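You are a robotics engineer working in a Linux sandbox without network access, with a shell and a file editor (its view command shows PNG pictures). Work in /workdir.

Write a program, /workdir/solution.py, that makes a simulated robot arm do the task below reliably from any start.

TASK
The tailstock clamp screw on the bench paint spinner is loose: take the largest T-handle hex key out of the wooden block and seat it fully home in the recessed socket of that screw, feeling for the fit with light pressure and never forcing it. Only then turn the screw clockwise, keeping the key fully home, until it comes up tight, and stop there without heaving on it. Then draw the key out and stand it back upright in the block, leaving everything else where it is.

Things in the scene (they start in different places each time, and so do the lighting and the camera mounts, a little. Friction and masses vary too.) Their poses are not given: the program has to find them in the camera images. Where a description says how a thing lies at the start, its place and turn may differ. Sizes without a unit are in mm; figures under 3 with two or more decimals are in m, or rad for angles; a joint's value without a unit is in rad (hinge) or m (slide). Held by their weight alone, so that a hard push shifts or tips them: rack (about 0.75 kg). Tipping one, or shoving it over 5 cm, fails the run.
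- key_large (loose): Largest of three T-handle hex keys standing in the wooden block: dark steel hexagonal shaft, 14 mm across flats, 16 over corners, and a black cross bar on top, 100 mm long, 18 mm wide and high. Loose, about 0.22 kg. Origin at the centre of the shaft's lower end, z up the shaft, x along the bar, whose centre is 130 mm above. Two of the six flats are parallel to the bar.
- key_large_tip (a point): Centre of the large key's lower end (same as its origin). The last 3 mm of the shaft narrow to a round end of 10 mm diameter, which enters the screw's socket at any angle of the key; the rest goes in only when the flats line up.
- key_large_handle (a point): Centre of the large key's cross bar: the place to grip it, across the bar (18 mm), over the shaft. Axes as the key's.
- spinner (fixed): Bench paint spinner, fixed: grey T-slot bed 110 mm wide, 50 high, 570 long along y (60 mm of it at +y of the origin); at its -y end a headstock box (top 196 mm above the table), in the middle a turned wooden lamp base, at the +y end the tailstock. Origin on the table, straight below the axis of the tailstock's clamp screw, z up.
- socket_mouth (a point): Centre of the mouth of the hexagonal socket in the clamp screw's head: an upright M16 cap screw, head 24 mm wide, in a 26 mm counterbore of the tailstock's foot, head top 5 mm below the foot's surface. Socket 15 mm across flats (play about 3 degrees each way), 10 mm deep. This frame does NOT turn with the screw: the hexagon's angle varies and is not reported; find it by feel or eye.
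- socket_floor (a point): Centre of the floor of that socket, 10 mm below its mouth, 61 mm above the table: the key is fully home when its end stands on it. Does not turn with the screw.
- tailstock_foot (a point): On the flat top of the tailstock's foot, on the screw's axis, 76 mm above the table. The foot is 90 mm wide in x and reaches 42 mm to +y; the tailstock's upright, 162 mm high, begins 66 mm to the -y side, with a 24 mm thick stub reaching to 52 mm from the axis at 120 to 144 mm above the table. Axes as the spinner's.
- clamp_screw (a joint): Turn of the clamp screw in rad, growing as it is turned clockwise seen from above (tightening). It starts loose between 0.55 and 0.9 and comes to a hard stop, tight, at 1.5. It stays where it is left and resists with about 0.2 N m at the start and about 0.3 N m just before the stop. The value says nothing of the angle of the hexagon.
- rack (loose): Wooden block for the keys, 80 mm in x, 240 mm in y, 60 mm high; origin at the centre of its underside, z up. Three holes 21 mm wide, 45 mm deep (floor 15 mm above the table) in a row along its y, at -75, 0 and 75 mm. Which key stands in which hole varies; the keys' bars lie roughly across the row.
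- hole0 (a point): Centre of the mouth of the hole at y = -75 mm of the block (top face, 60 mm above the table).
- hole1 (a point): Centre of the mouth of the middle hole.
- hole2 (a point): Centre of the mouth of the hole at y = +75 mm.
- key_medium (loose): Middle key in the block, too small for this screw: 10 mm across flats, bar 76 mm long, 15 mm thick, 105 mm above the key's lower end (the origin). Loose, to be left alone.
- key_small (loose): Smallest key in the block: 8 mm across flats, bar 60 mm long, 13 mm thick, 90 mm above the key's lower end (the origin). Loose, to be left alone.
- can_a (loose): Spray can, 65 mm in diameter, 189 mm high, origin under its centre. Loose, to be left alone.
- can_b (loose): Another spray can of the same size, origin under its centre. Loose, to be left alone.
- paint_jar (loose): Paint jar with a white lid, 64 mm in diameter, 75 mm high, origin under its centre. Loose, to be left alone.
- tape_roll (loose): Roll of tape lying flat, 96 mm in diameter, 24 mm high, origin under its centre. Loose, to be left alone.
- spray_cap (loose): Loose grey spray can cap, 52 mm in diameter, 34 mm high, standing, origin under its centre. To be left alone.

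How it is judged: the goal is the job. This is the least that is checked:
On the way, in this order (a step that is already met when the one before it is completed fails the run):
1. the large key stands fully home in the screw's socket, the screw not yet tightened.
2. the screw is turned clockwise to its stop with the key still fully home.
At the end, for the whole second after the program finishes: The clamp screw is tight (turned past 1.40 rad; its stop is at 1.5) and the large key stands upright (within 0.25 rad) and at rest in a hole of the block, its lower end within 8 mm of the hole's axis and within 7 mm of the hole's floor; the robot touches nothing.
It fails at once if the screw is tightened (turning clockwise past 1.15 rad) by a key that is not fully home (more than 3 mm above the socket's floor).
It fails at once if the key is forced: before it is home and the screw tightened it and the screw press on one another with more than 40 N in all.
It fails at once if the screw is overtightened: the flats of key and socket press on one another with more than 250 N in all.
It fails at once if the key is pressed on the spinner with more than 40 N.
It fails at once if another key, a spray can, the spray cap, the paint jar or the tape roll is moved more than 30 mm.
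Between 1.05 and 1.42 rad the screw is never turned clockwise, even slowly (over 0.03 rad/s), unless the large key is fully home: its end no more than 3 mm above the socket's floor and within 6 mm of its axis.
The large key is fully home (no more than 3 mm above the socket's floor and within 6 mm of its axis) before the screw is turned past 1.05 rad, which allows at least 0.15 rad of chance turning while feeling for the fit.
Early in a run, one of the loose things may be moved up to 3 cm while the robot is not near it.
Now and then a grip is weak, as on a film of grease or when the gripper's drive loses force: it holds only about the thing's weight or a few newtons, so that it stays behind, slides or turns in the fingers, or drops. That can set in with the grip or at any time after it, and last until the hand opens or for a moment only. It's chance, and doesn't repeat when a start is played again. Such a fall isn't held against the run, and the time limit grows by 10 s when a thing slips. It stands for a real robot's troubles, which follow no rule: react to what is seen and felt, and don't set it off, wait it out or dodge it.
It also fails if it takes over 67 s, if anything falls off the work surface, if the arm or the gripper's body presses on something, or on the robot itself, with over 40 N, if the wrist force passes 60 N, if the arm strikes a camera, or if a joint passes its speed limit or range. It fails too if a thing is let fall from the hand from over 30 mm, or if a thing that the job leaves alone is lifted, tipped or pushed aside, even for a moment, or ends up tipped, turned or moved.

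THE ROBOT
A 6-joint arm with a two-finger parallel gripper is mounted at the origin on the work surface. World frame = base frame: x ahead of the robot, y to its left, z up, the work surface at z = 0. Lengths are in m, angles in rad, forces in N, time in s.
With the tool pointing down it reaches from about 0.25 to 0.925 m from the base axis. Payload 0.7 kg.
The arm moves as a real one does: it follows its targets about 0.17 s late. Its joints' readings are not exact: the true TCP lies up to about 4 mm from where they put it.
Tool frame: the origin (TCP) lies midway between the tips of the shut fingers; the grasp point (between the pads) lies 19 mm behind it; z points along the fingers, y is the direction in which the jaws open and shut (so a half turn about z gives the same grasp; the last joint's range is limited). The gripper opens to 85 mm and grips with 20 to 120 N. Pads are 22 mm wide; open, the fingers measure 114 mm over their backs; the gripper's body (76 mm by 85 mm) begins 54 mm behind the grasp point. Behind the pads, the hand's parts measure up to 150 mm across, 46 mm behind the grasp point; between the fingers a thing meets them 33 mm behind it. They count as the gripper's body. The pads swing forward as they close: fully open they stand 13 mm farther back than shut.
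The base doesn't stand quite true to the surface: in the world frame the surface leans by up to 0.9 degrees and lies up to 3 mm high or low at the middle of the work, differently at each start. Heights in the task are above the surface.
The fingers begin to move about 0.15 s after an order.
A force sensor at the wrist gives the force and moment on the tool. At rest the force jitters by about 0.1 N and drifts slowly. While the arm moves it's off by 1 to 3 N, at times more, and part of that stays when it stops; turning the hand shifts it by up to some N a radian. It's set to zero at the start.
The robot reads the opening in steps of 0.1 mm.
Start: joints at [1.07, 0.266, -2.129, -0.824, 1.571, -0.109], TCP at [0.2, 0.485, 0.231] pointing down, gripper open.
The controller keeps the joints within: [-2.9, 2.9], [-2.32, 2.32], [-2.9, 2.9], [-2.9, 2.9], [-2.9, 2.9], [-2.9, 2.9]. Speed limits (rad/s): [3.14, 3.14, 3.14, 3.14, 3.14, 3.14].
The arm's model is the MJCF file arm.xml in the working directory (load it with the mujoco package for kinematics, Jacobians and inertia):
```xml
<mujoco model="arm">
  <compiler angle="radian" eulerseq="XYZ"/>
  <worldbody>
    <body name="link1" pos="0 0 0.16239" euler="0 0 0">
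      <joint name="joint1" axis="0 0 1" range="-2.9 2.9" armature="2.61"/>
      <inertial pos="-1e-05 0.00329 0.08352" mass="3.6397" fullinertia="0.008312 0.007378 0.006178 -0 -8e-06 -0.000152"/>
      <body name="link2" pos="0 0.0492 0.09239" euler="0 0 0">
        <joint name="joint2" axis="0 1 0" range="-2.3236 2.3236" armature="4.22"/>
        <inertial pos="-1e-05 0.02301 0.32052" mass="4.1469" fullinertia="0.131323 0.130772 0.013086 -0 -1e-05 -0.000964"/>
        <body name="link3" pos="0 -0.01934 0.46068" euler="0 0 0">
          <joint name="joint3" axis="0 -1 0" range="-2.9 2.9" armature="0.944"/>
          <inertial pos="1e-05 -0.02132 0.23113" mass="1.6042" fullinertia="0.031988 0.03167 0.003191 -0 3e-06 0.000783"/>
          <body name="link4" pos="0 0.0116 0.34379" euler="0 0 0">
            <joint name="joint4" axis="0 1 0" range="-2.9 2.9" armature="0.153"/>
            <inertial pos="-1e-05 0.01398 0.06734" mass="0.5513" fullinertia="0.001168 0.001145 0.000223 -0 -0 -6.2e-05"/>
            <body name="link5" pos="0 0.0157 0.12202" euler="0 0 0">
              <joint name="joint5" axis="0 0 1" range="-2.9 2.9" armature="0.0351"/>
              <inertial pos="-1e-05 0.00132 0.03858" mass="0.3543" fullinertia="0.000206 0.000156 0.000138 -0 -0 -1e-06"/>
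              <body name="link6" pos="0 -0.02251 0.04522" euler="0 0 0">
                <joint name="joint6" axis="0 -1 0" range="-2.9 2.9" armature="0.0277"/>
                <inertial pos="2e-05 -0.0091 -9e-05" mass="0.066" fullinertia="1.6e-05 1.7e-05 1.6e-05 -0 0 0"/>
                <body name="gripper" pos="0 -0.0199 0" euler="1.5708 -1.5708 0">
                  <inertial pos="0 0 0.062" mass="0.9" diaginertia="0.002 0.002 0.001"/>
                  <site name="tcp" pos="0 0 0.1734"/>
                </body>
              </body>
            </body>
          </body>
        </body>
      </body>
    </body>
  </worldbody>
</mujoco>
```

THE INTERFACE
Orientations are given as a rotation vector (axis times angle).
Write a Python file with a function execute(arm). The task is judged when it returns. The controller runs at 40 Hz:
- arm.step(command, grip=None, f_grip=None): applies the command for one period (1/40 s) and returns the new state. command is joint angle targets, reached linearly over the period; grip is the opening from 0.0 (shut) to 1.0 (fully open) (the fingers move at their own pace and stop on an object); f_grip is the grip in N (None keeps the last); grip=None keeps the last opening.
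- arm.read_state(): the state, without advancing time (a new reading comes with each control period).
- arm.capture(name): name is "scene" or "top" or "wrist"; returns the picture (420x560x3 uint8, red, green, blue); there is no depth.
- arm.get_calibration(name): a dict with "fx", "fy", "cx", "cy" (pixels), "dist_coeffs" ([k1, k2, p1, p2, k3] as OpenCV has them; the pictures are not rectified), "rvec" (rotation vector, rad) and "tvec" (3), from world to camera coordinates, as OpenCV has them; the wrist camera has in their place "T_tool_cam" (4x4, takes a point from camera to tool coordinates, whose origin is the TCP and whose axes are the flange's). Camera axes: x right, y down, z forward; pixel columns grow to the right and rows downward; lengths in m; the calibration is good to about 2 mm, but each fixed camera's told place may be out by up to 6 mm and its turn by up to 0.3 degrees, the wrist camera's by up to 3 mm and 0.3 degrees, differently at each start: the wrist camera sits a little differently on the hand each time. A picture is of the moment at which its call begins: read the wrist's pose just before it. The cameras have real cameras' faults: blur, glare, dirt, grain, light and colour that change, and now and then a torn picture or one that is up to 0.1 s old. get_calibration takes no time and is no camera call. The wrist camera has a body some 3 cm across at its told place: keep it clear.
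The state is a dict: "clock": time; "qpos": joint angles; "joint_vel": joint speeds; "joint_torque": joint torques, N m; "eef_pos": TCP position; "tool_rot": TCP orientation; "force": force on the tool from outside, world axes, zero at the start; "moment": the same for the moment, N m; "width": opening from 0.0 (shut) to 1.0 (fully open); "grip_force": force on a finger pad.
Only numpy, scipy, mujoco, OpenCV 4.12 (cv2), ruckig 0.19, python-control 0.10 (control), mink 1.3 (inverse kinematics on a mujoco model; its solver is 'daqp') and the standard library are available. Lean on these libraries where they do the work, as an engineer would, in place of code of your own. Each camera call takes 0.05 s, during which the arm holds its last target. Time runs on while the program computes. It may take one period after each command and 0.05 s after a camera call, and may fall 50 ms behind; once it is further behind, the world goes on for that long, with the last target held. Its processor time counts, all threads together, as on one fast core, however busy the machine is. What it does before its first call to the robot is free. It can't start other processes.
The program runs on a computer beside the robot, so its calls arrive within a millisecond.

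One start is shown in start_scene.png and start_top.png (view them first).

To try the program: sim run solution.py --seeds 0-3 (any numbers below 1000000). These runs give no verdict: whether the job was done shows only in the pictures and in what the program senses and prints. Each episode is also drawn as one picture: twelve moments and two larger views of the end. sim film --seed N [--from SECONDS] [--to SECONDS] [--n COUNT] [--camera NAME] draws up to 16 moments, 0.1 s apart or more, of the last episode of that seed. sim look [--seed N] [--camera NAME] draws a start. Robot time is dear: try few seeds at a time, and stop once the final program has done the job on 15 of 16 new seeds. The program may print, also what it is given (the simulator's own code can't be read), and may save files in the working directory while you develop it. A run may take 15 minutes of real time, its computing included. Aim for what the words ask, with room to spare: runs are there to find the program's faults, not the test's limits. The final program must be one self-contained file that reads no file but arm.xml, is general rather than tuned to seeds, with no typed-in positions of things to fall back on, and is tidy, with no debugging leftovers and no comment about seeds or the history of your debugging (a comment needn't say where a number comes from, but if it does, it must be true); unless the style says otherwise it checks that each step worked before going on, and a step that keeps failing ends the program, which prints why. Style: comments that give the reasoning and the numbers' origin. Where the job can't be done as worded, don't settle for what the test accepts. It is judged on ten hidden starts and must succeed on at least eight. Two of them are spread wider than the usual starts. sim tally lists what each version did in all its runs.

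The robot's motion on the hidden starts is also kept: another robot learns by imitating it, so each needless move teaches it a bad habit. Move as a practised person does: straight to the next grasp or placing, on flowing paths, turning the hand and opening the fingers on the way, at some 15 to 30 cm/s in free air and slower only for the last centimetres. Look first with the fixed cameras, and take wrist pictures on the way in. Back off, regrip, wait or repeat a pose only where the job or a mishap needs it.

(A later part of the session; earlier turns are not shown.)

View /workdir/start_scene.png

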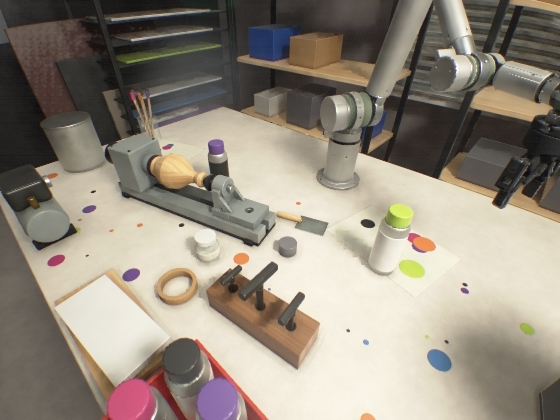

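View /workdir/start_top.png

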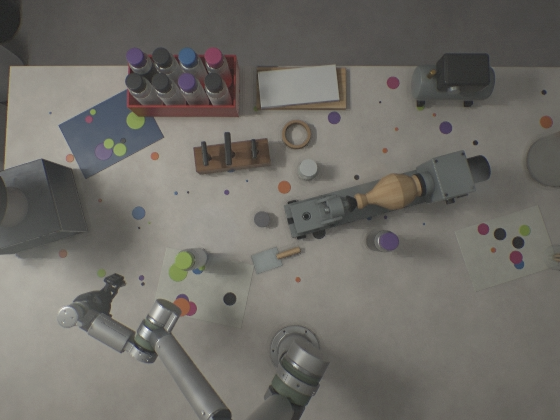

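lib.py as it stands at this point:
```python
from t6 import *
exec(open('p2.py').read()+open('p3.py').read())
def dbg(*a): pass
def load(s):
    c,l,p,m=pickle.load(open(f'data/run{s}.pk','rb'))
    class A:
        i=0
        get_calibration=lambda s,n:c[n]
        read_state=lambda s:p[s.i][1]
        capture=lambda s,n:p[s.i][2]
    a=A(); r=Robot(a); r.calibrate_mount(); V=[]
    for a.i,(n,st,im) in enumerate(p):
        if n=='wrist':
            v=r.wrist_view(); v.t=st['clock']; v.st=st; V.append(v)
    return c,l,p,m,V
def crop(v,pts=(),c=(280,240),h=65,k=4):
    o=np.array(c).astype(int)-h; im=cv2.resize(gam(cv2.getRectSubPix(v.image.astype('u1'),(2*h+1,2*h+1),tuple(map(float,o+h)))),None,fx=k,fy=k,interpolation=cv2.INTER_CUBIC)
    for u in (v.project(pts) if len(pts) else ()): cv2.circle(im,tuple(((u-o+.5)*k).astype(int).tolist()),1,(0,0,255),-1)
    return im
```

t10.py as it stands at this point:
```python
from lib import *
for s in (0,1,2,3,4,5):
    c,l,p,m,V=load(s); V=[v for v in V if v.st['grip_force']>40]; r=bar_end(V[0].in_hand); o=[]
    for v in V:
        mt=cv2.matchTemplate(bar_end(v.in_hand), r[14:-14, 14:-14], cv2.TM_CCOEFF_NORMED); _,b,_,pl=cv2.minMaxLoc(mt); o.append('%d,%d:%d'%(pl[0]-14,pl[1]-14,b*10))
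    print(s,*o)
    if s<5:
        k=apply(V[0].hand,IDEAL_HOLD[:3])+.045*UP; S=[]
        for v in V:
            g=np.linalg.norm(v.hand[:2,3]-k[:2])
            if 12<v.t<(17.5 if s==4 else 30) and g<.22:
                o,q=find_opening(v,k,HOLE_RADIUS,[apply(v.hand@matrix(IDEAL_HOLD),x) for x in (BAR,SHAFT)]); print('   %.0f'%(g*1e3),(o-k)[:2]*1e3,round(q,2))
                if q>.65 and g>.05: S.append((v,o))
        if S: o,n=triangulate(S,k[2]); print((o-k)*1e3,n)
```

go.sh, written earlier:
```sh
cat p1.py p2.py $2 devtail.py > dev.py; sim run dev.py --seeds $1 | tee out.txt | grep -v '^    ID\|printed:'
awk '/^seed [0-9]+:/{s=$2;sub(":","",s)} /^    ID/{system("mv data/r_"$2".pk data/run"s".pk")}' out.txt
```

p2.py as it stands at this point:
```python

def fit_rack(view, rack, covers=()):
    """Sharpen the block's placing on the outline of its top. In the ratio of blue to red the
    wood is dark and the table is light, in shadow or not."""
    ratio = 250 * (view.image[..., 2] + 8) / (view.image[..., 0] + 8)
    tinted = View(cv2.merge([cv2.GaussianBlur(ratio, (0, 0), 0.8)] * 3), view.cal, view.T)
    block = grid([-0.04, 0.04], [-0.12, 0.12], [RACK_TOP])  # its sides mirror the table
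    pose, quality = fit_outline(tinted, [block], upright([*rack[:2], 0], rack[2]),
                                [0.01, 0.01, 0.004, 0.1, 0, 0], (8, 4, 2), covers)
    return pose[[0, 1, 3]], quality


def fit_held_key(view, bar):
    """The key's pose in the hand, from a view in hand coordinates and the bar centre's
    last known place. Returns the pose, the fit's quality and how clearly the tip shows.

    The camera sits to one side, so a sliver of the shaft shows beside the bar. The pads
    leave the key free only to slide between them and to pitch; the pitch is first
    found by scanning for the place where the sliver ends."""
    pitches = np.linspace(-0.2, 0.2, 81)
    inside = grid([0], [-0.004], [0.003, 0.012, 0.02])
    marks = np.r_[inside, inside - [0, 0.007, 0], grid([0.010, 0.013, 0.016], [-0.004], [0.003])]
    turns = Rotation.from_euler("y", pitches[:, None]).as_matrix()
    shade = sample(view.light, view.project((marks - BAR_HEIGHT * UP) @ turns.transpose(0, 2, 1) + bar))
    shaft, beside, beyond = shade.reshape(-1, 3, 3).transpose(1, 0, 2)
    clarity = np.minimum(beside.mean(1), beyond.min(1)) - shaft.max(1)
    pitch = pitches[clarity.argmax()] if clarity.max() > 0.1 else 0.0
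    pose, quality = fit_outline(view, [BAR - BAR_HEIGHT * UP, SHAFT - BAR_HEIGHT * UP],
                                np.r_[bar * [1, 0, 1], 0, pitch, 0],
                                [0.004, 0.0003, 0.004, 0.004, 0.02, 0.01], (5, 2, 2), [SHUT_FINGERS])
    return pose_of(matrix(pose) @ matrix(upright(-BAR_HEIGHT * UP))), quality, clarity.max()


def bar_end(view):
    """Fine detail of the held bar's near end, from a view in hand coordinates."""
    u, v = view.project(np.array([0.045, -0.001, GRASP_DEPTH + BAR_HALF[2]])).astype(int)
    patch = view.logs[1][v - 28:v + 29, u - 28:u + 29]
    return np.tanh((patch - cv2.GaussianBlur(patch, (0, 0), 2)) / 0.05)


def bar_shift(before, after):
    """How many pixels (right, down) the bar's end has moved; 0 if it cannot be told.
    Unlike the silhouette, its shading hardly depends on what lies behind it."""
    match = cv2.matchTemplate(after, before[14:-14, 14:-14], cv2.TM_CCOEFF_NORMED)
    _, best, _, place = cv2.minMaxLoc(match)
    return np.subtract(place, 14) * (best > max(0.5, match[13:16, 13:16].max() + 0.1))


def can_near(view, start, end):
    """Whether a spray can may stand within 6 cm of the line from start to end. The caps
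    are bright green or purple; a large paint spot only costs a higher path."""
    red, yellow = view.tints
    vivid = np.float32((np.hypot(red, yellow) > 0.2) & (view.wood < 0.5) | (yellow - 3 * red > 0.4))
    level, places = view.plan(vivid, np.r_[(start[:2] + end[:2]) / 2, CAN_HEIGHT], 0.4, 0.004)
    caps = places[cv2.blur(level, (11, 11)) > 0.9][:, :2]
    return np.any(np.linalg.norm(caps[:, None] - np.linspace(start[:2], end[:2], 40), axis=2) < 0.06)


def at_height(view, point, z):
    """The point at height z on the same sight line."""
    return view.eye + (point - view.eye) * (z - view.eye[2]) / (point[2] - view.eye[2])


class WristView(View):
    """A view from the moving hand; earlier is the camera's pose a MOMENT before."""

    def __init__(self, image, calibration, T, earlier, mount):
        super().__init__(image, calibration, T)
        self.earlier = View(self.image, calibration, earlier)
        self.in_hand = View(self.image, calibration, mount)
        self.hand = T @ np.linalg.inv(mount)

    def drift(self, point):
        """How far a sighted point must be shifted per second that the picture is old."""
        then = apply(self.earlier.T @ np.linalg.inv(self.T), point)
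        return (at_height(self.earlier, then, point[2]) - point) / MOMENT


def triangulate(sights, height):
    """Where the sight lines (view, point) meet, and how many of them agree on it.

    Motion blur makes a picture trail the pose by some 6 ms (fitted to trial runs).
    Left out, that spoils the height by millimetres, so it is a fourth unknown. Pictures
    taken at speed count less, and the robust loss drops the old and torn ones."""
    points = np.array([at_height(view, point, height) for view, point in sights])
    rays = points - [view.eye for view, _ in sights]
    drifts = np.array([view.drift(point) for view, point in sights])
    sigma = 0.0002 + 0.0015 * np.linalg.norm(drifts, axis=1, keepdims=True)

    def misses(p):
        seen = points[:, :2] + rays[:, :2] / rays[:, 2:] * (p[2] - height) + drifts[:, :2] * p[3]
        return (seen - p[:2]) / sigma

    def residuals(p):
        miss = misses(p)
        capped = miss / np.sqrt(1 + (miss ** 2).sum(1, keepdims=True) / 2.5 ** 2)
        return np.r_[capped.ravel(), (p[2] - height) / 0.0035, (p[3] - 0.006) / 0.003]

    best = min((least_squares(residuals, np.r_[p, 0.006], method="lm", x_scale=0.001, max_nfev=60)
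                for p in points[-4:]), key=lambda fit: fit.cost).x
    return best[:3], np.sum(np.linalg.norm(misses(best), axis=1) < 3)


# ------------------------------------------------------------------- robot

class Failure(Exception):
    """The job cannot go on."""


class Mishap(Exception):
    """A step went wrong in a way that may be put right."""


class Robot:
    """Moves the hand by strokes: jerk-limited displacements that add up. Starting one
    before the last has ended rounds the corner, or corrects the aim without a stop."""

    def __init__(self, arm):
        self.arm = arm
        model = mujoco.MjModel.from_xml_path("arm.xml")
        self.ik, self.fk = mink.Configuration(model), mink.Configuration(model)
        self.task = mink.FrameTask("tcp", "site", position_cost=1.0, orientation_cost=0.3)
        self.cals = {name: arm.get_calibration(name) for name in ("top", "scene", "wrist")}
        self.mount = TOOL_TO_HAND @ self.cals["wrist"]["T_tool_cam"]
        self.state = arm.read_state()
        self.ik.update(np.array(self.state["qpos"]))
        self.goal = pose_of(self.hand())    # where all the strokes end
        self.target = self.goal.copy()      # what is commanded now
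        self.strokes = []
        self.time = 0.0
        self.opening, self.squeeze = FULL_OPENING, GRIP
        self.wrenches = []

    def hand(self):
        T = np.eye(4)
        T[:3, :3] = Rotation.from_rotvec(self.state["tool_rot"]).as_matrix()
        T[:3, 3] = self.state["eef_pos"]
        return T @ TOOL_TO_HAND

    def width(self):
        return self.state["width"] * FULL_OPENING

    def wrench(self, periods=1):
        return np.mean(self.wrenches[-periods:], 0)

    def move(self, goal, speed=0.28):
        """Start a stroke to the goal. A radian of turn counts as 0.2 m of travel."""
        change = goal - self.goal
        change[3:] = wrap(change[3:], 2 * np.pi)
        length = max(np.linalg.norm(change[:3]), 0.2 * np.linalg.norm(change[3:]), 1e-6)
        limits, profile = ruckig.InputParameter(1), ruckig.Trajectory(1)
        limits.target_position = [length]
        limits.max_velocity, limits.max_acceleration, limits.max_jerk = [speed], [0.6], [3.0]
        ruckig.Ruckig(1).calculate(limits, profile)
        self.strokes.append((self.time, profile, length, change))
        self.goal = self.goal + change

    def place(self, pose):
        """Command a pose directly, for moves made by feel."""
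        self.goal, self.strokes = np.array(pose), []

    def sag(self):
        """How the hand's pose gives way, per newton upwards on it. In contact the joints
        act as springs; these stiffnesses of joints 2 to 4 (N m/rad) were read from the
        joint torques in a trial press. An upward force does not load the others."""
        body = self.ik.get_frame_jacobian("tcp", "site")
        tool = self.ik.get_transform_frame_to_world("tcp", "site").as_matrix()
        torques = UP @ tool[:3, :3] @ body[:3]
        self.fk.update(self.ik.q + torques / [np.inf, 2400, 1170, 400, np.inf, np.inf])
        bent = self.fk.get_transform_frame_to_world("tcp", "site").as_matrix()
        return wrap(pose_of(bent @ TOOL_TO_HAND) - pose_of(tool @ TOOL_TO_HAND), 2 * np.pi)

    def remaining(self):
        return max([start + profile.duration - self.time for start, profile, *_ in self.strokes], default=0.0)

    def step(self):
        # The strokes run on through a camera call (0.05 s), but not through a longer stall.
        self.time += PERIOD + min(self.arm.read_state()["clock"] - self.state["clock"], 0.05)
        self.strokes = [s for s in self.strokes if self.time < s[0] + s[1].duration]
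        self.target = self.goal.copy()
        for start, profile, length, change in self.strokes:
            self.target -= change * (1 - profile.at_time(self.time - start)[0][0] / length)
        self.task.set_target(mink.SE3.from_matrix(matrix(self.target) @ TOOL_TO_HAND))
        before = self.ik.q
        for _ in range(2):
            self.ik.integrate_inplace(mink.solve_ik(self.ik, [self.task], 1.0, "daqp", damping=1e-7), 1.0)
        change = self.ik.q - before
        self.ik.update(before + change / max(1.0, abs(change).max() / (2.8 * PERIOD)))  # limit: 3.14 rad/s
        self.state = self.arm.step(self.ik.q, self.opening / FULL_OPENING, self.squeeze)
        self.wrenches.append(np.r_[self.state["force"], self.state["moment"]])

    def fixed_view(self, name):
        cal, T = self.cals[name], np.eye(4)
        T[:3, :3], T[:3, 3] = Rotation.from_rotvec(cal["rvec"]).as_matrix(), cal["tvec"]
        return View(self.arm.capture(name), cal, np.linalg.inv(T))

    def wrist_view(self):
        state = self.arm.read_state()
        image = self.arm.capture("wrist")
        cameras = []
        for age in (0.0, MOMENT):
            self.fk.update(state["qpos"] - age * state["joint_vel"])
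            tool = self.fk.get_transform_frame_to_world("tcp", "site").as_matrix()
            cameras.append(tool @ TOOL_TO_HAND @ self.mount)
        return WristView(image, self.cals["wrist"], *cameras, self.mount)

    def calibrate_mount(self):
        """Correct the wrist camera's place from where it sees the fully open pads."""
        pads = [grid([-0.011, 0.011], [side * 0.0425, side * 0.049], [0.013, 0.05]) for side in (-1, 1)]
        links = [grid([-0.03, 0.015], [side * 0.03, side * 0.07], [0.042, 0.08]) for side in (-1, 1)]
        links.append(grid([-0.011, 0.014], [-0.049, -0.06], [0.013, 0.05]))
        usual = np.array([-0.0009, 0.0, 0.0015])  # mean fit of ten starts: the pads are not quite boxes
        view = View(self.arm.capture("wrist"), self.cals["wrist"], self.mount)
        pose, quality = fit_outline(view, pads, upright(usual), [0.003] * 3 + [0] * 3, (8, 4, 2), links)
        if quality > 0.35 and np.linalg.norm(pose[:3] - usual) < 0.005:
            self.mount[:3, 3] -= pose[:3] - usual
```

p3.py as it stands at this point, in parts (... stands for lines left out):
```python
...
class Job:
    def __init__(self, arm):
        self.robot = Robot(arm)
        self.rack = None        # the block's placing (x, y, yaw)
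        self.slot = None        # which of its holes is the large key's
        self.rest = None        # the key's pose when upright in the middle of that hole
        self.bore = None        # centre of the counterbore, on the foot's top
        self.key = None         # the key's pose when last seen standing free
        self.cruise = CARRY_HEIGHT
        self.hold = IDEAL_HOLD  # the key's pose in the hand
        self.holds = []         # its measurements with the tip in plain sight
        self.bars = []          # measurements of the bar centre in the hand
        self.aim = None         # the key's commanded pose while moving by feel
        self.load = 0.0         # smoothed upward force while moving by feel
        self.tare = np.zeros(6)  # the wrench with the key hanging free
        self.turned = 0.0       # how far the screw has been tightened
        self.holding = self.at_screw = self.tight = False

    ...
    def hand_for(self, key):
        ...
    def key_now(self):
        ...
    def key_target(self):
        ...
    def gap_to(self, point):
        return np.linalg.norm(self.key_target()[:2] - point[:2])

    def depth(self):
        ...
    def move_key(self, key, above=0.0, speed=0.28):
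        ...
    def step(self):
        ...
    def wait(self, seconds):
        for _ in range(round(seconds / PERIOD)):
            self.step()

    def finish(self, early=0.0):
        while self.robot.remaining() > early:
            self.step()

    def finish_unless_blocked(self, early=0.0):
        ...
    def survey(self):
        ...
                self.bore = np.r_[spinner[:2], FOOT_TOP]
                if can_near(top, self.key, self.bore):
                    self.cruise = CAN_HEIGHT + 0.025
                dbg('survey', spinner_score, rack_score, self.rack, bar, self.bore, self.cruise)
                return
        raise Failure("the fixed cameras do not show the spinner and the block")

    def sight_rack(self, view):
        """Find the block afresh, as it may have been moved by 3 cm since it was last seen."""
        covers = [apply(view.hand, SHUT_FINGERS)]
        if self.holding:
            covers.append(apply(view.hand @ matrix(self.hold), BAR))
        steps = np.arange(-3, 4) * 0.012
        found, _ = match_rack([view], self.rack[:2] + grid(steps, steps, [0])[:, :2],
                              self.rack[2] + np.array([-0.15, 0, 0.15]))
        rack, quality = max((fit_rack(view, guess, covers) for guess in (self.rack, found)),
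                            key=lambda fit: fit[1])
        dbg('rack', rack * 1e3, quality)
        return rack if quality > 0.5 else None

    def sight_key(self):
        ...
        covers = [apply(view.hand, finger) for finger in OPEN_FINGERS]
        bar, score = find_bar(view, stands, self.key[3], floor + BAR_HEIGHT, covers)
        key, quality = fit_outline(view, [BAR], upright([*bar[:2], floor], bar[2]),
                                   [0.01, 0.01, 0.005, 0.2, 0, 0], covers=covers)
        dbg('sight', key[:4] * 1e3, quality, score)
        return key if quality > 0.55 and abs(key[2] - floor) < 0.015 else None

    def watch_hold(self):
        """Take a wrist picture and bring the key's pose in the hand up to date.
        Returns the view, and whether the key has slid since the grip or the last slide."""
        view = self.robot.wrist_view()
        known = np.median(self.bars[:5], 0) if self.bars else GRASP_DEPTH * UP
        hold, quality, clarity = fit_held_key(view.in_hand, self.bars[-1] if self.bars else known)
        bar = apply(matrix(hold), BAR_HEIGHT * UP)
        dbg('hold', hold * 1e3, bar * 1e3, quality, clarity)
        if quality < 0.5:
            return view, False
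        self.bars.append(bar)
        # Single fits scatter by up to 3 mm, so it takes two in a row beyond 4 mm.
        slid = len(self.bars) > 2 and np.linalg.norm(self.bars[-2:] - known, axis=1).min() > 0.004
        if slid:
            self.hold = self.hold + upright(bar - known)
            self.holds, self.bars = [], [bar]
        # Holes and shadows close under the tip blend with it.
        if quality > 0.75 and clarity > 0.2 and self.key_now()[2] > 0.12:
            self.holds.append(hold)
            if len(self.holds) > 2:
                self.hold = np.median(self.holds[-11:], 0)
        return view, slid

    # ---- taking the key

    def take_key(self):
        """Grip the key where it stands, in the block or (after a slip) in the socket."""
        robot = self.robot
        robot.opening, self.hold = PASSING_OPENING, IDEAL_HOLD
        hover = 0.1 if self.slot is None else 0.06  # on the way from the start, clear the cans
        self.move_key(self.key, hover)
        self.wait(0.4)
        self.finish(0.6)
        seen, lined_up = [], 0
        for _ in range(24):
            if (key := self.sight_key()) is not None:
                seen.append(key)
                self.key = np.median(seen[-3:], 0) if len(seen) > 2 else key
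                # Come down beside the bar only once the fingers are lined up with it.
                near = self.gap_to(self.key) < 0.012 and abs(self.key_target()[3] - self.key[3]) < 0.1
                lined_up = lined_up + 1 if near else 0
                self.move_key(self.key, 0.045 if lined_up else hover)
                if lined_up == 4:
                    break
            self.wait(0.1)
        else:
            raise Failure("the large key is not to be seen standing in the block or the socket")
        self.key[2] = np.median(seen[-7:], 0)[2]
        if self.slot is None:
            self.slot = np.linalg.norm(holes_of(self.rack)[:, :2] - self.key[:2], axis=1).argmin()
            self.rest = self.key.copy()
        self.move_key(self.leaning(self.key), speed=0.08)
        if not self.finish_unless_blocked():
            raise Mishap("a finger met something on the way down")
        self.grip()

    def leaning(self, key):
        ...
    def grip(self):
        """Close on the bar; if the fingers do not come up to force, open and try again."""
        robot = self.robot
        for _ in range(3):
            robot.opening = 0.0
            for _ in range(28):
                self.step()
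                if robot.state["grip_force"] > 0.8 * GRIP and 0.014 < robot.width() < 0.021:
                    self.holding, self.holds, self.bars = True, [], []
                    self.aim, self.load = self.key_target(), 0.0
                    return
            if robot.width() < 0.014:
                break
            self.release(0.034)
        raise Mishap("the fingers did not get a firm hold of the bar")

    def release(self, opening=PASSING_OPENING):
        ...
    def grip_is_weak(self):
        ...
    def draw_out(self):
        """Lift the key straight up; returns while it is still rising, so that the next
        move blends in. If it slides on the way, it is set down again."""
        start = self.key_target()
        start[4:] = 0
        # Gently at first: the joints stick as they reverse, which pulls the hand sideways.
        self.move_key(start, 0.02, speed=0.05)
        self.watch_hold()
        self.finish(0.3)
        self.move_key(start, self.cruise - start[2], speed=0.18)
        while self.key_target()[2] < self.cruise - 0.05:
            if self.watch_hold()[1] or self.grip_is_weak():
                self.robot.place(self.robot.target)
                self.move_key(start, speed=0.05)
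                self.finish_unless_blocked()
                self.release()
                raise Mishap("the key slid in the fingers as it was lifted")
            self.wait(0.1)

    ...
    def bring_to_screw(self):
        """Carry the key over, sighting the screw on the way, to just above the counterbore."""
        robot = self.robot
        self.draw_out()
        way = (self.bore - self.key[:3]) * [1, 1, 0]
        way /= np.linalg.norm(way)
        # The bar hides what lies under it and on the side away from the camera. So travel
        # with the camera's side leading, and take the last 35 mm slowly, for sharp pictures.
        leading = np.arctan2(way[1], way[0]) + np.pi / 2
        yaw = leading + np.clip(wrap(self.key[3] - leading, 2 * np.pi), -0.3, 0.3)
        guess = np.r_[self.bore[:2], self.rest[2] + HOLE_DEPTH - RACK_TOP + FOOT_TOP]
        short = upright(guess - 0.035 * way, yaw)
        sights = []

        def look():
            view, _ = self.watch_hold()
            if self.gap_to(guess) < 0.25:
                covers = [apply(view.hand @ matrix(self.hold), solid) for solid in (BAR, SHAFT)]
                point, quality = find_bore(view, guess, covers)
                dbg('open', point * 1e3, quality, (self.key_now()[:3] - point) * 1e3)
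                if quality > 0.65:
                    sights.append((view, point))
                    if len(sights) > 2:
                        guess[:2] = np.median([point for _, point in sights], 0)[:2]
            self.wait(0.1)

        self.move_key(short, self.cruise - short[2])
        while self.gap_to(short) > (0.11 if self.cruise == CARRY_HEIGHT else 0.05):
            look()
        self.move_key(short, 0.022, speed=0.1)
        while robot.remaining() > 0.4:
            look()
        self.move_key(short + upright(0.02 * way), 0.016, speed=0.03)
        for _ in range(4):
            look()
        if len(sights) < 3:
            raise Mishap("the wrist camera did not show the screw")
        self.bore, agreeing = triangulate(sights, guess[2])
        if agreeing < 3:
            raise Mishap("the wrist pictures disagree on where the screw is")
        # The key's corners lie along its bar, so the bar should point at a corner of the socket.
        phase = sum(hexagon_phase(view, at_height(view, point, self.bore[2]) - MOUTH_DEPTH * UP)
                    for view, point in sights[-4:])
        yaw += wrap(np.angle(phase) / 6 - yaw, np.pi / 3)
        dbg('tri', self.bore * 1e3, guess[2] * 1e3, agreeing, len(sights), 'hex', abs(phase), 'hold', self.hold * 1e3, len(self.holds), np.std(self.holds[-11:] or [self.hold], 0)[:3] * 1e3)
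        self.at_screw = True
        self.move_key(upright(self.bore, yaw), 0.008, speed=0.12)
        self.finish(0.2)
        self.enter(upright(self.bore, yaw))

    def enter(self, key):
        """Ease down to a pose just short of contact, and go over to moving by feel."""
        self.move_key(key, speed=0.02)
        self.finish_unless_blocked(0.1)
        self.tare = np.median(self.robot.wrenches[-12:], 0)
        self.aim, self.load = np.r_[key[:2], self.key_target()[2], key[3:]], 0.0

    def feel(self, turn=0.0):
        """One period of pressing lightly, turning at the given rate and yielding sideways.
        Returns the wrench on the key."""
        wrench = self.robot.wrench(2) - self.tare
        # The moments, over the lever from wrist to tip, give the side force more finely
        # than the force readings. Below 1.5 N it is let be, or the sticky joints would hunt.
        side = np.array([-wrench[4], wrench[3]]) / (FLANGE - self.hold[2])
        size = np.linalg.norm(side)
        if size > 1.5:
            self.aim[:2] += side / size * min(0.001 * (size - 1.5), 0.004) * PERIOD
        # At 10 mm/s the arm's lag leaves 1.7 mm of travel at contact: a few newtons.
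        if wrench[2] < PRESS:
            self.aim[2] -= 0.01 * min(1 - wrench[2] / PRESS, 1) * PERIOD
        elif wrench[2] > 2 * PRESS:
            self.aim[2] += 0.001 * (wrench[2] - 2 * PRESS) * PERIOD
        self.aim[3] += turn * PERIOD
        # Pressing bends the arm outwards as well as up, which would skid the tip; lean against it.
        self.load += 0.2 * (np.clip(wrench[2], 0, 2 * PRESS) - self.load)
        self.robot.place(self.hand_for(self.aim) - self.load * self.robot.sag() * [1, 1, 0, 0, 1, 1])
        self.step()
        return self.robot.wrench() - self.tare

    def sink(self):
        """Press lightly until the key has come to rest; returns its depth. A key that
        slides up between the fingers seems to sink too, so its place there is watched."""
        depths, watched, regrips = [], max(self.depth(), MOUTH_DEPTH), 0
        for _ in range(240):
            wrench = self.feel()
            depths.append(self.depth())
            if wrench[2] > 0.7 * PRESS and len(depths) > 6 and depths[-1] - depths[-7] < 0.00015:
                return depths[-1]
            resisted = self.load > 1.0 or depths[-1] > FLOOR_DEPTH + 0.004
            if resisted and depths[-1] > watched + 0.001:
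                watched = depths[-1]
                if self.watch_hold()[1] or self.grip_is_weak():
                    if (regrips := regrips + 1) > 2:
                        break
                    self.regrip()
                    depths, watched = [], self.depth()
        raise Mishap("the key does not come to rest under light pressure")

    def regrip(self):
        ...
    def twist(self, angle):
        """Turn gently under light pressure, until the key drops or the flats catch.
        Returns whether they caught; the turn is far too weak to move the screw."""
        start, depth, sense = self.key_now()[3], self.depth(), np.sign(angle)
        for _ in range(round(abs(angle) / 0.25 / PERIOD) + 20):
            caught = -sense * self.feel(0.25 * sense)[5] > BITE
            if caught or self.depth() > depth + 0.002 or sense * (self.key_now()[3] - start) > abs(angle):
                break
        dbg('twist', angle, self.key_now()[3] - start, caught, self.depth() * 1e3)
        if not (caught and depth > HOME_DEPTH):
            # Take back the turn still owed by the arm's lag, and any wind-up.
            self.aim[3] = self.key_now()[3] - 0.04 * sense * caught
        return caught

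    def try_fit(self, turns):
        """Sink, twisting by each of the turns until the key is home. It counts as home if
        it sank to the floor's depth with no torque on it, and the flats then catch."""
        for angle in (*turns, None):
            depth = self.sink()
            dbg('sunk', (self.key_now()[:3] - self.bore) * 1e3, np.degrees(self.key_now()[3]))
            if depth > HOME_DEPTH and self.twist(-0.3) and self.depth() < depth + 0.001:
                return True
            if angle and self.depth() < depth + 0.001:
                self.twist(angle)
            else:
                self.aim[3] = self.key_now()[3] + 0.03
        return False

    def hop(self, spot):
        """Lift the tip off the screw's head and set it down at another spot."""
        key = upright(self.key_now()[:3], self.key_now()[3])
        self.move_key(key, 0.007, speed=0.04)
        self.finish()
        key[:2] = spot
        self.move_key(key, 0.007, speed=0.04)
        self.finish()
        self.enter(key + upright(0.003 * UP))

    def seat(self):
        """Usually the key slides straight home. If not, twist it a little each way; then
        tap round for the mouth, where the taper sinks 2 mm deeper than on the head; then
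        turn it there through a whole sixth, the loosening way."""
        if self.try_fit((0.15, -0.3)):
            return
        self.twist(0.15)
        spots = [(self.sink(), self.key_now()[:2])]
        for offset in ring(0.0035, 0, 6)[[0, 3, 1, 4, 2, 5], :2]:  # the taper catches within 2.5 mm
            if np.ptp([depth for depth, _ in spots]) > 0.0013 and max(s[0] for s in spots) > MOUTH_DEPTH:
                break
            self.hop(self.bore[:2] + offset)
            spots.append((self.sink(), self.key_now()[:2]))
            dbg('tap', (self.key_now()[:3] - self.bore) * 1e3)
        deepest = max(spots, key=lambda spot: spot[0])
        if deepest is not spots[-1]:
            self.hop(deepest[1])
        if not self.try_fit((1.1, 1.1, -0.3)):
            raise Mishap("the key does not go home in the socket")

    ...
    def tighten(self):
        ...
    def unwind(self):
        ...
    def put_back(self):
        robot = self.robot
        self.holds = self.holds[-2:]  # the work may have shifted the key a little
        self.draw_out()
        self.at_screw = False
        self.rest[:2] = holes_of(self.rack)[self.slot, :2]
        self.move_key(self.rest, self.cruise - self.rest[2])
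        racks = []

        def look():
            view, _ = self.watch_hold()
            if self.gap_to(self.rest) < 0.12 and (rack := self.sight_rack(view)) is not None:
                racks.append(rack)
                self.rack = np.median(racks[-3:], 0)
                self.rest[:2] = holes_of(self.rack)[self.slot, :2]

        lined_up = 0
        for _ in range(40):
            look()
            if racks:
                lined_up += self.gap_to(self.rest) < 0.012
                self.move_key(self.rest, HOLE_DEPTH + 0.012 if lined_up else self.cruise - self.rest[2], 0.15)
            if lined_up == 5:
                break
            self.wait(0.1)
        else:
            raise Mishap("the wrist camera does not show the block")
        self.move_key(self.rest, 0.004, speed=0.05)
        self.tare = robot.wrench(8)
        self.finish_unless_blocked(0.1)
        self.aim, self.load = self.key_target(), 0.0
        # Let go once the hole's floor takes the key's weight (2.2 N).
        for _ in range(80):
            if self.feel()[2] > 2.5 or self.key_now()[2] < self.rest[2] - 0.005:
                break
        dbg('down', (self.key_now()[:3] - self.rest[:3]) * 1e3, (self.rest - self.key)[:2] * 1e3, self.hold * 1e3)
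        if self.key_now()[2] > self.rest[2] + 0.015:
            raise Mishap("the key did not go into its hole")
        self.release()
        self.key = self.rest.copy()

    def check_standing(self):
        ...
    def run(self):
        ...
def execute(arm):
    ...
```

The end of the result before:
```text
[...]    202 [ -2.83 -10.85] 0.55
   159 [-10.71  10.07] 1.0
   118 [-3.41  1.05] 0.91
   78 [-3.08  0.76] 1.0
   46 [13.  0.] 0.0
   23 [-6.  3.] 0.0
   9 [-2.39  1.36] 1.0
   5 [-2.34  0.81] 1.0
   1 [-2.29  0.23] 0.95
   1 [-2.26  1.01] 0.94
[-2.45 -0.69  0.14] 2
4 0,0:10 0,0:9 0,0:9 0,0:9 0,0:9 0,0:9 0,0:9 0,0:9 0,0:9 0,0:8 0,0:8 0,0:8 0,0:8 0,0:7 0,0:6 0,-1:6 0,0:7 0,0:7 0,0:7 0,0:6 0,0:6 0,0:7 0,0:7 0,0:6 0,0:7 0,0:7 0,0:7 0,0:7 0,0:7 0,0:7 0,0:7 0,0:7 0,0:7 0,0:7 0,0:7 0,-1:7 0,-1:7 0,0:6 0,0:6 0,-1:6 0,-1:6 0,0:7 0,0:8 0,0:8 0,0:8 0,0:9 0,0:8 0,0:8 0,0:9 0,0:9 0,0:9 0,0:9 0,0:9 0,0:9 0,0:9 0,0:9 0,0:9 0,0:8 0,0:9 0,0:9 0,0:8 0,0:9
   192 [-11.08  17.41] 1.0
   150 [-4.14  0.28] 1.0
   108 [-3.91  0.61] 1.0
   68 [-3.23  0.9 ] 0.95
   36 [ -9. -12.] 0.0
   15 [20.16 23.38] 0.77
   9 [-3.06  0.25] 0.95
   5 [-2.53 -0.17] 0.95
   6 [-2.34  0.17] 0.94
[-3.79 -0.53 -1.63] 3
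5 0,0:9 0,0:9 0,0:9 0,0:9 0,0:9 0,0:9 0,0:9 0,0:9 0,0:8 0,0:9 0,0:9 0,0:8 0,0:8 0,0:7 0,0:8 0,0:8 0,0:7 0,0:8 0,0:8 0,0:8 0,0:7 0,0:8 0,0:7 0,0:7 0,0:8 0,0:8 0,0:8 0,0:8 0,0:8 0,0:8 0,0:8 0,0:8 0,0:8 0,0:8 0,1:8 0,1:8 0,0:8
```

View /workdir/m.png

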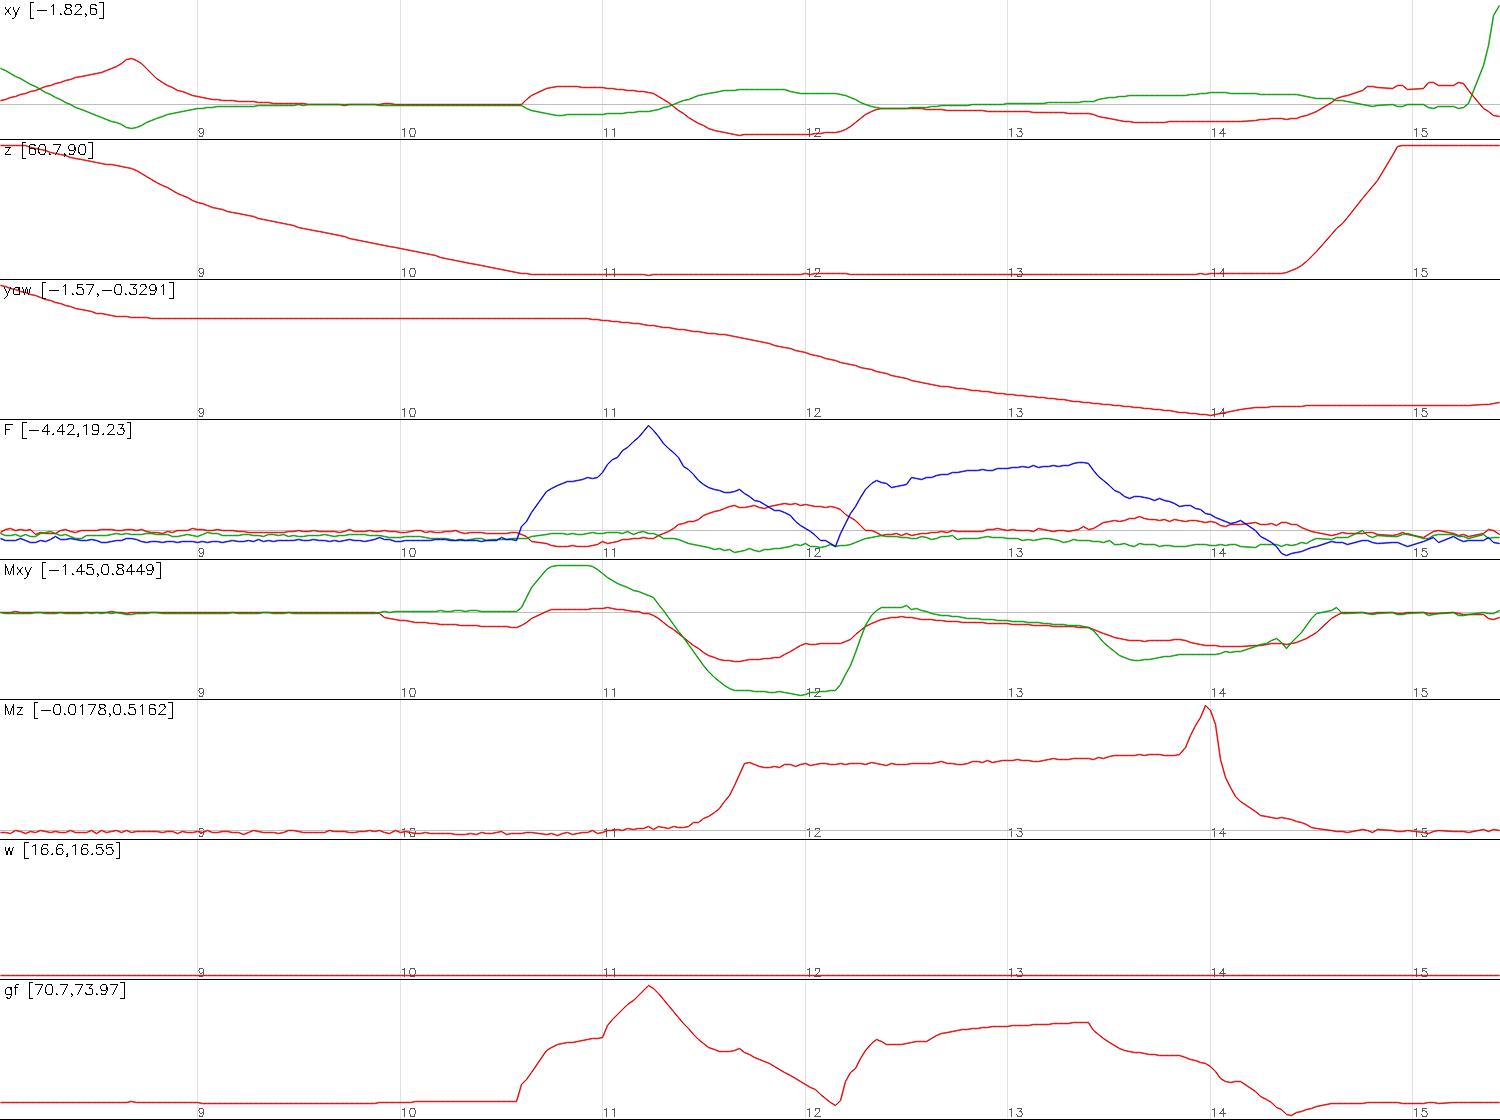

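```bash
cd /workdir; cat > ed.py <<'E'
class F:
    def __init__(s,n): s.n=n; s.s=open(n).read()
    def r(s,a,b): assert a in s.s,a; s.s=s.s.replace(a,b); s.w()
    def cut(s,a,b,t): i=s.s.index(a); j=s.s.index(b,i); s.s=s.s[:i]+t+s.s[j:]; s.w()
    def w(s): open(s.n,'w').write(s.s)
E
python - <<'E'
from ed import F
f=F('p2.py')
f.cut('    def sag','    def remaining','')
f.r('[0.01, 0.01, 0.004, 0.1, 0, 0]','[0.01, 0.01, 0.001, 0.1, 0, 0]')
f.r("(5, 2, 2), [SHUT","(7, 3, 2), [SHUT")
f.cut('def bar_end','def can_near','''def bar_slide(before, after, hold):
    """How far the key has slid up between the fingers from one view in hand coordinates
    to the next; 0 unless that is clear. It matches the shading of the bar's near end,
    which, unlike the silhouette, hardly depends on what lies behind it."""
    face = apply(matrix(hold), grid(np.linspace(0.036, 0.051, 25), np.linspace(-0.009, 0.009, 30),
                                    [BAR_HEIGHT + 0.007]))
    slides = np.arange(-18, 19) * 0.001

    def shading(view, lifts):
        detail = np.tanh((view.logs[1] - cv2.GaussianBlur(view.logs[1], (0, 0), 2)) / 0.05)
        return sample(detail, view.project(face + lifts[:, None, None] * UP))

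    match = np.nan_to_num(np.corrcoef(shading(before, np.zeros(1)), shading(after, slides))[0, 1:])
    clear = match.max() > max(0.55, match[abs(slides) < 0.0015].max() + 0.12)
    return slides[match.argmax()] if clear else 0.0


''')
f=F('p3.py')
f.r('''        self.bars = []          # measurements of the bar centre in the hand
''','''        self.held_view = None   # a picture of the key at that pose
''')
f.cut('    def watch_hold','    # ---- taking','''    def watch_hold(self):
        """Take a wrist picture and bring the key's pose in the hand up to date.
        Returns the view, and whether the key has slid."""
        view = self.robot.wrist_view()
        slide = bar_slide(self.held_view, view.in_hand, self.hold) if self.held_view else 0.0
        if slide:
            dbg('SLIDE', slide * 1e3)
            self.hold, self.holds = self.hold + upright(slide * UP), []
        if slide or not self.held_view:
            self.held_view = view.in_hand
        # The silhouette is only to be trusted against the table: the shiny key blends
        # with the block and the spinner, and a hole behind the tip looks like more shaft.
        if self.gap_to(self.bore) > 0.11 and min(map(self.gap_to, holes_of(self.rack))) > 0.07:
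            hold, quality, clarity = fit_held_key(view.in_hand, (self.hold[2] + BAR_HEIGHT) * UP)
            dbg('hold', hold * 1e3, hold * 1e3, quality, clarity)
            if quality > 0.8 and clarity > 0.12:
                self.holds.append(hold)
                if len(self.holds) > 2 or np.linalg.norm((hold - self.hold)[:3]) < 0.006:
                    self.hold, self.held_view = np.median(self.holds[-5:], 0), view.in_hand
        return view, bool(slide)

''')
f.r('''        return np.linalg.norm(self.key_target()[:2] - point[:2])''','''        return np.linalg.norm(self.key_now()[:2] - point[:2])''')
f.r("self.gap_to(self.key) < 0.012 and abs(self.key_target()[3] - self.key[3]) < 0.1","self.gap_to(self.key) < 0.025 and abs(self.key_now()[3] - self.key[3]) < 0.15")
f.r("(0.11 if self.cruise == CARRY_HEIGHT else 0.05)","(0.15 if self.cruise == CARRY_HEIGHT else 0.08)")
f.r("while self.gap_to(short) > (0.15 if self.cruise == CARRY_HEIGHT else 0.08):","glide = 0.15 if self.cruise == CARRY_HEIGHT else 0.08\n        while self.gap_to(short) > min(glide, *map(self.gap_to, holes_of(self.rack))):")
f.r("self.gap_to(guess) < 0.25","self.gap_to(guess) < 0.28")
f.r("self.holding, self.holds, self.bars = True, [], []","self.holding, self.holds, self.held_view = True, [], None")
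f.r('''        self.move_key(start, 0.02, speed=0.05)
        self.watch_hold()
''','''        self.held_view = None
        self.watch_hold()
        self.move_key(start, 0.02, speed=0.05)
''')
f.r("find_bore(view, guess, covers)","find_opening(view, guess, BORE_RADIUS, self.key_covers(view))")
f.r('''                covers = [apply(view.hand @ matrix(self.hold), solid) for solid in (BAR, SHAFT)]
''','')
f.r('''    def sight_rack(''','''    def key_covers(self, view):
        return [apply(view.hand @ matrix(self.hold), solid) for solid in (BAR, SHAFT) if self.holding]

    def sight_rack(''')
f.cut("        covers = [apply(view.hand, SHUT_FINGERS)]","        steps =","        covers = [apply(view.hand, SHUT_FINGERS), *self.key_covers(view)]\n")
f.cut("        # than the force readings.","        # At 10 mm/s",'''        # than the force readings. Pressing bends the arm outwards, which in trials made a
        # side force of a quarter of the pressure; that part says nothing about the fit.
        side = np.array([-wrench[4], wrench[3]]) / (FLANGE - self.hold[2])
        side += 0.25 * wrench[2] * self.aim[:2] / np.linalg.norm(self.aim[:2])
        # The joints stick for some mm on reversing, so chasing small forces only makes
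        # larger ones. Once the key is in, the arm's own give (a few N/mm) mostly does.
        size, slack = np.linalg.norm(side), 1.2 if self.depth() < HOME_DEPTH else 3.5
        if size > slack:
            self.aim[:2] += side / size * min(0.001 * (size - slack), 0.004) * PERIOD
''')
f.r("2 * PRESS","3 * PRESS")
f.cut("        # Pressing bends the arm outwards as well","        self.step()",'''        self.robot.place(self.hand_for(self.aim))
''')
f.r("        self.load = 0.0         # smoothed upward force while moving by feel\n","")
f.r("self.aim, self.load = self.key_target(), 0.0","self.aim = self.key_target()")
f.r("self.aim, self.load = np.r_[key[:2], self.key_target()[2], key[3:]], 0.0","self.aim = np.r_[key[:2], self.key_target()[2], key[3:]]")
f.r("resisted = self.load > 1.0 or","resisted = self.robot.wrench(8)[2] - self.tare[2] > 1.0 or")
f.cut("    def try_fit","    def hop",'''    def try_fit(self, turns):
        """Sink, twisting by each of the turns until the key is home. That takes flats that
        catch clockwise on a key that has sunk as far as it will with no torque on it,
        either to the floor's depth or, should the cameras have misjudged that, so far
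        that the flats caught the other way too."""
        turns, caught_at = list(turns), None
        for _ in range(len(turns) + 3):
            depth = self.sink()
            dbg('sunk', (self.key_now()[:3] - self.bore) * 1e3, np.degrees(self.key_now()[3]))
            if depth > HOME_DEPTH or (caught_at is not None and depth > MOUTH_DEPTH + 0.003):
                if self.twist(-0.3) and abs(self.depth() - depth) < 0.001:
                    if depth > HOME_DEPTH or caught_at - self.key_now()[3] < 0.25:
                        return True
                self.untwist()
                if self.depth() > depth + 0.001:
                    continue
            if not turns:
                break
            angle = turns.pop(0)
            caught_at = self.key_now()[3] if self.twist(angle) and angle > 0 else None
            self.untwist()
        return False

''')
f.cut("        if not (caught and depth","    def try_fit",'''        return caught

    def untwist(self):
        """Take back the turn still owed by the arm's lag and, if the flats are touching,
        half the play."""
        torque = self.robot.wrench(2)[5] - self.tare[5]
        self.aim[3] = self.key_now()[3] + 0.05 * np.sign(torque) * (abs(torque) > BITE / 2)

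''')
f.r("        self.twist(0.15)\n","        self.twist(0.15)\n        self.untwist()\n")
f.cut("        racks = []","        self.move_key(self.rest, 0.004",'''        racks, mouths, lined_up = [], [], 0
        for _ in range(40):
            view, _ = self.watch_hold()
            gap = self.gap_to(self.rest)
            if gap < 0.16 and len(racks) < 3 and (rack := self.sight_rack(view)) is not None:
                racks.append(rack)
                self.rack = np.median(racks, 0)
            # The block's outline tells which hole it is; the hole's own rim places it better.
            # Between 12 and 60 mm short of it, the bar is in the way.
            mouth = np.r_[holes_of(self.rack)[self.slot, :2], self.rest[2] + HOLE_DEPTH]
            if racks and not 0.012 < gap < 0.06:
                point, quality = find_opening(view, mouth, HOLE_RADIUS, self.key_covers(view))
                dbg('open', point * 1e3, quality, (point - mouth) * 1e3)
                if quality > 0.8 and np.linalg.norm(point - mouth) < 0.008:
                    mouths.append(point)
            if len(racks) == 3:
                self.rest[:2] = np.median([mouth, *mouths[-4:]], 0)[:2]
                lined_up += self.gap_to(self.rest) < 0.025
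                self.move_key(self.rest, HOLE_DEPTH + 0.012 if lined_up else self.cruise - self.rest[2], 0.15)
            if lined_up == 5:
                break
            self.wait(0.1)
        else:
            raise Mishap("the wrist camera does not show the block")
''')
f.r("self.key_now()[2] < self.rest[2] - 0.005","self.key_now()[2] < self.rest[2] - 0.009")
f.r("self.holds = self.holds[-2:]  # the work may have shifted the key a little","self.holds = []  # the work may have shifted the key")
E
cat > t10.py <<'E'
from lib import *
for s in (0,1,2,3,4,5):
    c,l,p,m,V=load(s); V=[v.in_hand for v in V if v.st['grip_force']>40]
    print(s,[(i,j,x) for i in range(len(V)) for j in range(i+1,min(i+12,len(V))) if (x:=round(1e3*bar_slide(V[i],V[j],IDEAL_HOLD)))])
E
python t10.py; sh go.sh 4-7
```

```text
0 []
1 []
2 [(8, 17, -7), (19, 25, 4)]
3 []
4 []
5 []
seed 4: ran (21.88 s, 0.11 s of it while the program computed)
  peaks (forces smoothed over 0.04 s; joint_speed as a share of its limit): {'wrist_N': 11.6, 'joint_speed': 0.19}
    0.26 survey 2.12 0.72 [0.53, 0.38, -0.05] [0.52, 0.31, 0.24] [0.51, -0.17, 0.08] 0.15
    2.56 off 0.19 1.21 13.94
    7.73 tri [516.08, -163.23, 74.43] 74.94 10.0 10.0 hex 0.2 hold [-1.3, 0.23, -116.28, 0.29, 16.92, 1.79] 7.0 [0.26, 0.35, 1.62]
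    10.43 sunk [1.44, -0.54, -14.02] 14.22
    11.11 twist -0.3 -0.13 1.0 14.03
    13.23 tight 0.72 0.31 [-0.65, -1.77, -14.99]
    19.16 down [0.26, 0.63, -1.76] [-2.32, -0.1] [-1.35, 0.37, -116.97, -0.01, 23.26, 3.23]
    20.58 stands [6.06, 1.0, 0.65]
    Done: the screw is tight and the key stands in the block.
    peak Mz 0.50
seed 5: ran (23.44 s, 0.14 s of it while the program computed)
  peaks (forces smoothed over 0.04 s; joint_speed as a share of its limit): {'wrist_N': 21.12, 'joint_speed': 0.2}
    0.24 survey 2.05 0.69 [0.54, 0.39, -0.04] [0.54, 0.39, -0.1] [0.64, -0.08, 0.08] 0.15
    2.47 off 0.64 -0.82 15.17
    7.67 tri [637.34, -73.27, 73.64] 76.17 10.0 10.0 hex 0.14 hold [-0.58, 0.73, -110.33, 0.31, 1.99, 5.14] 6.0 [3.65, 0.09, 0.99]
    10.84 sunk [1.24, -0.35, -17.25] -12.28
    11.49 twist -0.3 -0.12 1.0 17.28
    15.09 tight 1.01 0.27 [-1.0, 0.55, -15.03]
    20.67 down [0.18, 0.19, 1.63] [-1.54, 0.25] [-0.06, 0.9, -109.92, -0.56, 2.77, 6.96]
    22.09 stands [-0.03, -0.26, -0.47]
    Done: the screw is tight and the key stands in the block.
    peak Mz 0.50
seed 6: ran (25.85 s, 0.1 s of it while the program computed)
  peaks (forces smoothed over 0.04 s; joint_speed as a share of its limit): {'wrist_N': 21.38, 'joint_speed': 0.25}
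    0.25 survey 2.14 0.72 [0.54, 0.35, -0.29] [0.52, 0.28, -0.56] [0.45, -0.07, 0.08] 0.15
    2.60 off -1.1 0.92 14.06
    7.35 tri [452.85, -68.53, 77.49] 75.06 8.0 10.0 hex 0.06 hold [-0.32, 0.12, -110.66, 0.49, 17.36, 0.67] 4.0 [0.66, 0.37, 0.11]
    10.53 sunk [1.66, -0.64, -16.35] -42.52
    11.03 twist -0.3 -0.08 1.0 16.36
    13.47 tight 0.78 0.32 [-1.24, -0.85, -14.94]
    19.55 down [2.14, 0.9, 24.92] [-1.4, -5.36] [0.22, 0.15, -109.87, 0.85, 13.62, 0.87]
    Mishap: the key did not go into its hole
    23.12 down [0.41, 0.07, 1.71] [-4.9, -2.74] [0.22, 0.15, -109.87, 0.85, 13.62, 0.87]
    24.55 stands [2.35, 0.5, 0.86]
    Done: the screw is tight and the key stands in the block.
    peak Mz 0.61
seed 7: ran (21.35 s, 0.05 s of it while the program computed)
  peaks (forces smoothed over 0.04 s; joint_speed as a share of its limit): {'wrist_N': 20.04, 'joint_speed': 0.18}
    0.20 survey 2.14 0.72 [0.48, 0.22, -0.14] [0.49, 0.29, 0.16] [0.6, -0.1, 0.08] 0.15
    2.58 off -1.09 0.01 17.38
    7.33 tri [595.93, -103.21, 78.76] 78.38 10.0 10.0 hex 0.09 hold [2.29, 1.3, -110.95, -0.07, 3.03, 10.05] 3.0 [0.57, 0.4, 3.45]
    10.47 sunk [1.35, -0.27, -18.98] 11.55
    11.15 twist -0.3 -0.13 1.0 18.99
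    13.43 tight 0.74 0.3 [-1.66, -1.29, -15.04]
    18.62 down [0.16, 0.14, 2.32] [-1.33, 1.01] [2.46, 1.93, -109.2, -1.13, 2.67, 15.02]
    20.05 stands [-0.23, -2.69, -0.21]
    Done: the screw is tight and the key stands in the block.
    peak Mz 0.49
seed 4 drawn, picture: /workdir/pics/film_25_4.png
seed 5 drawn, picture: /workdir/pics/film_25_5.png
seed 6 drawn, picture: /workdir/pics/film_25_6.png
seed 7 drawn, picture: /workdir/pics/film_25_7.png
4 run
```

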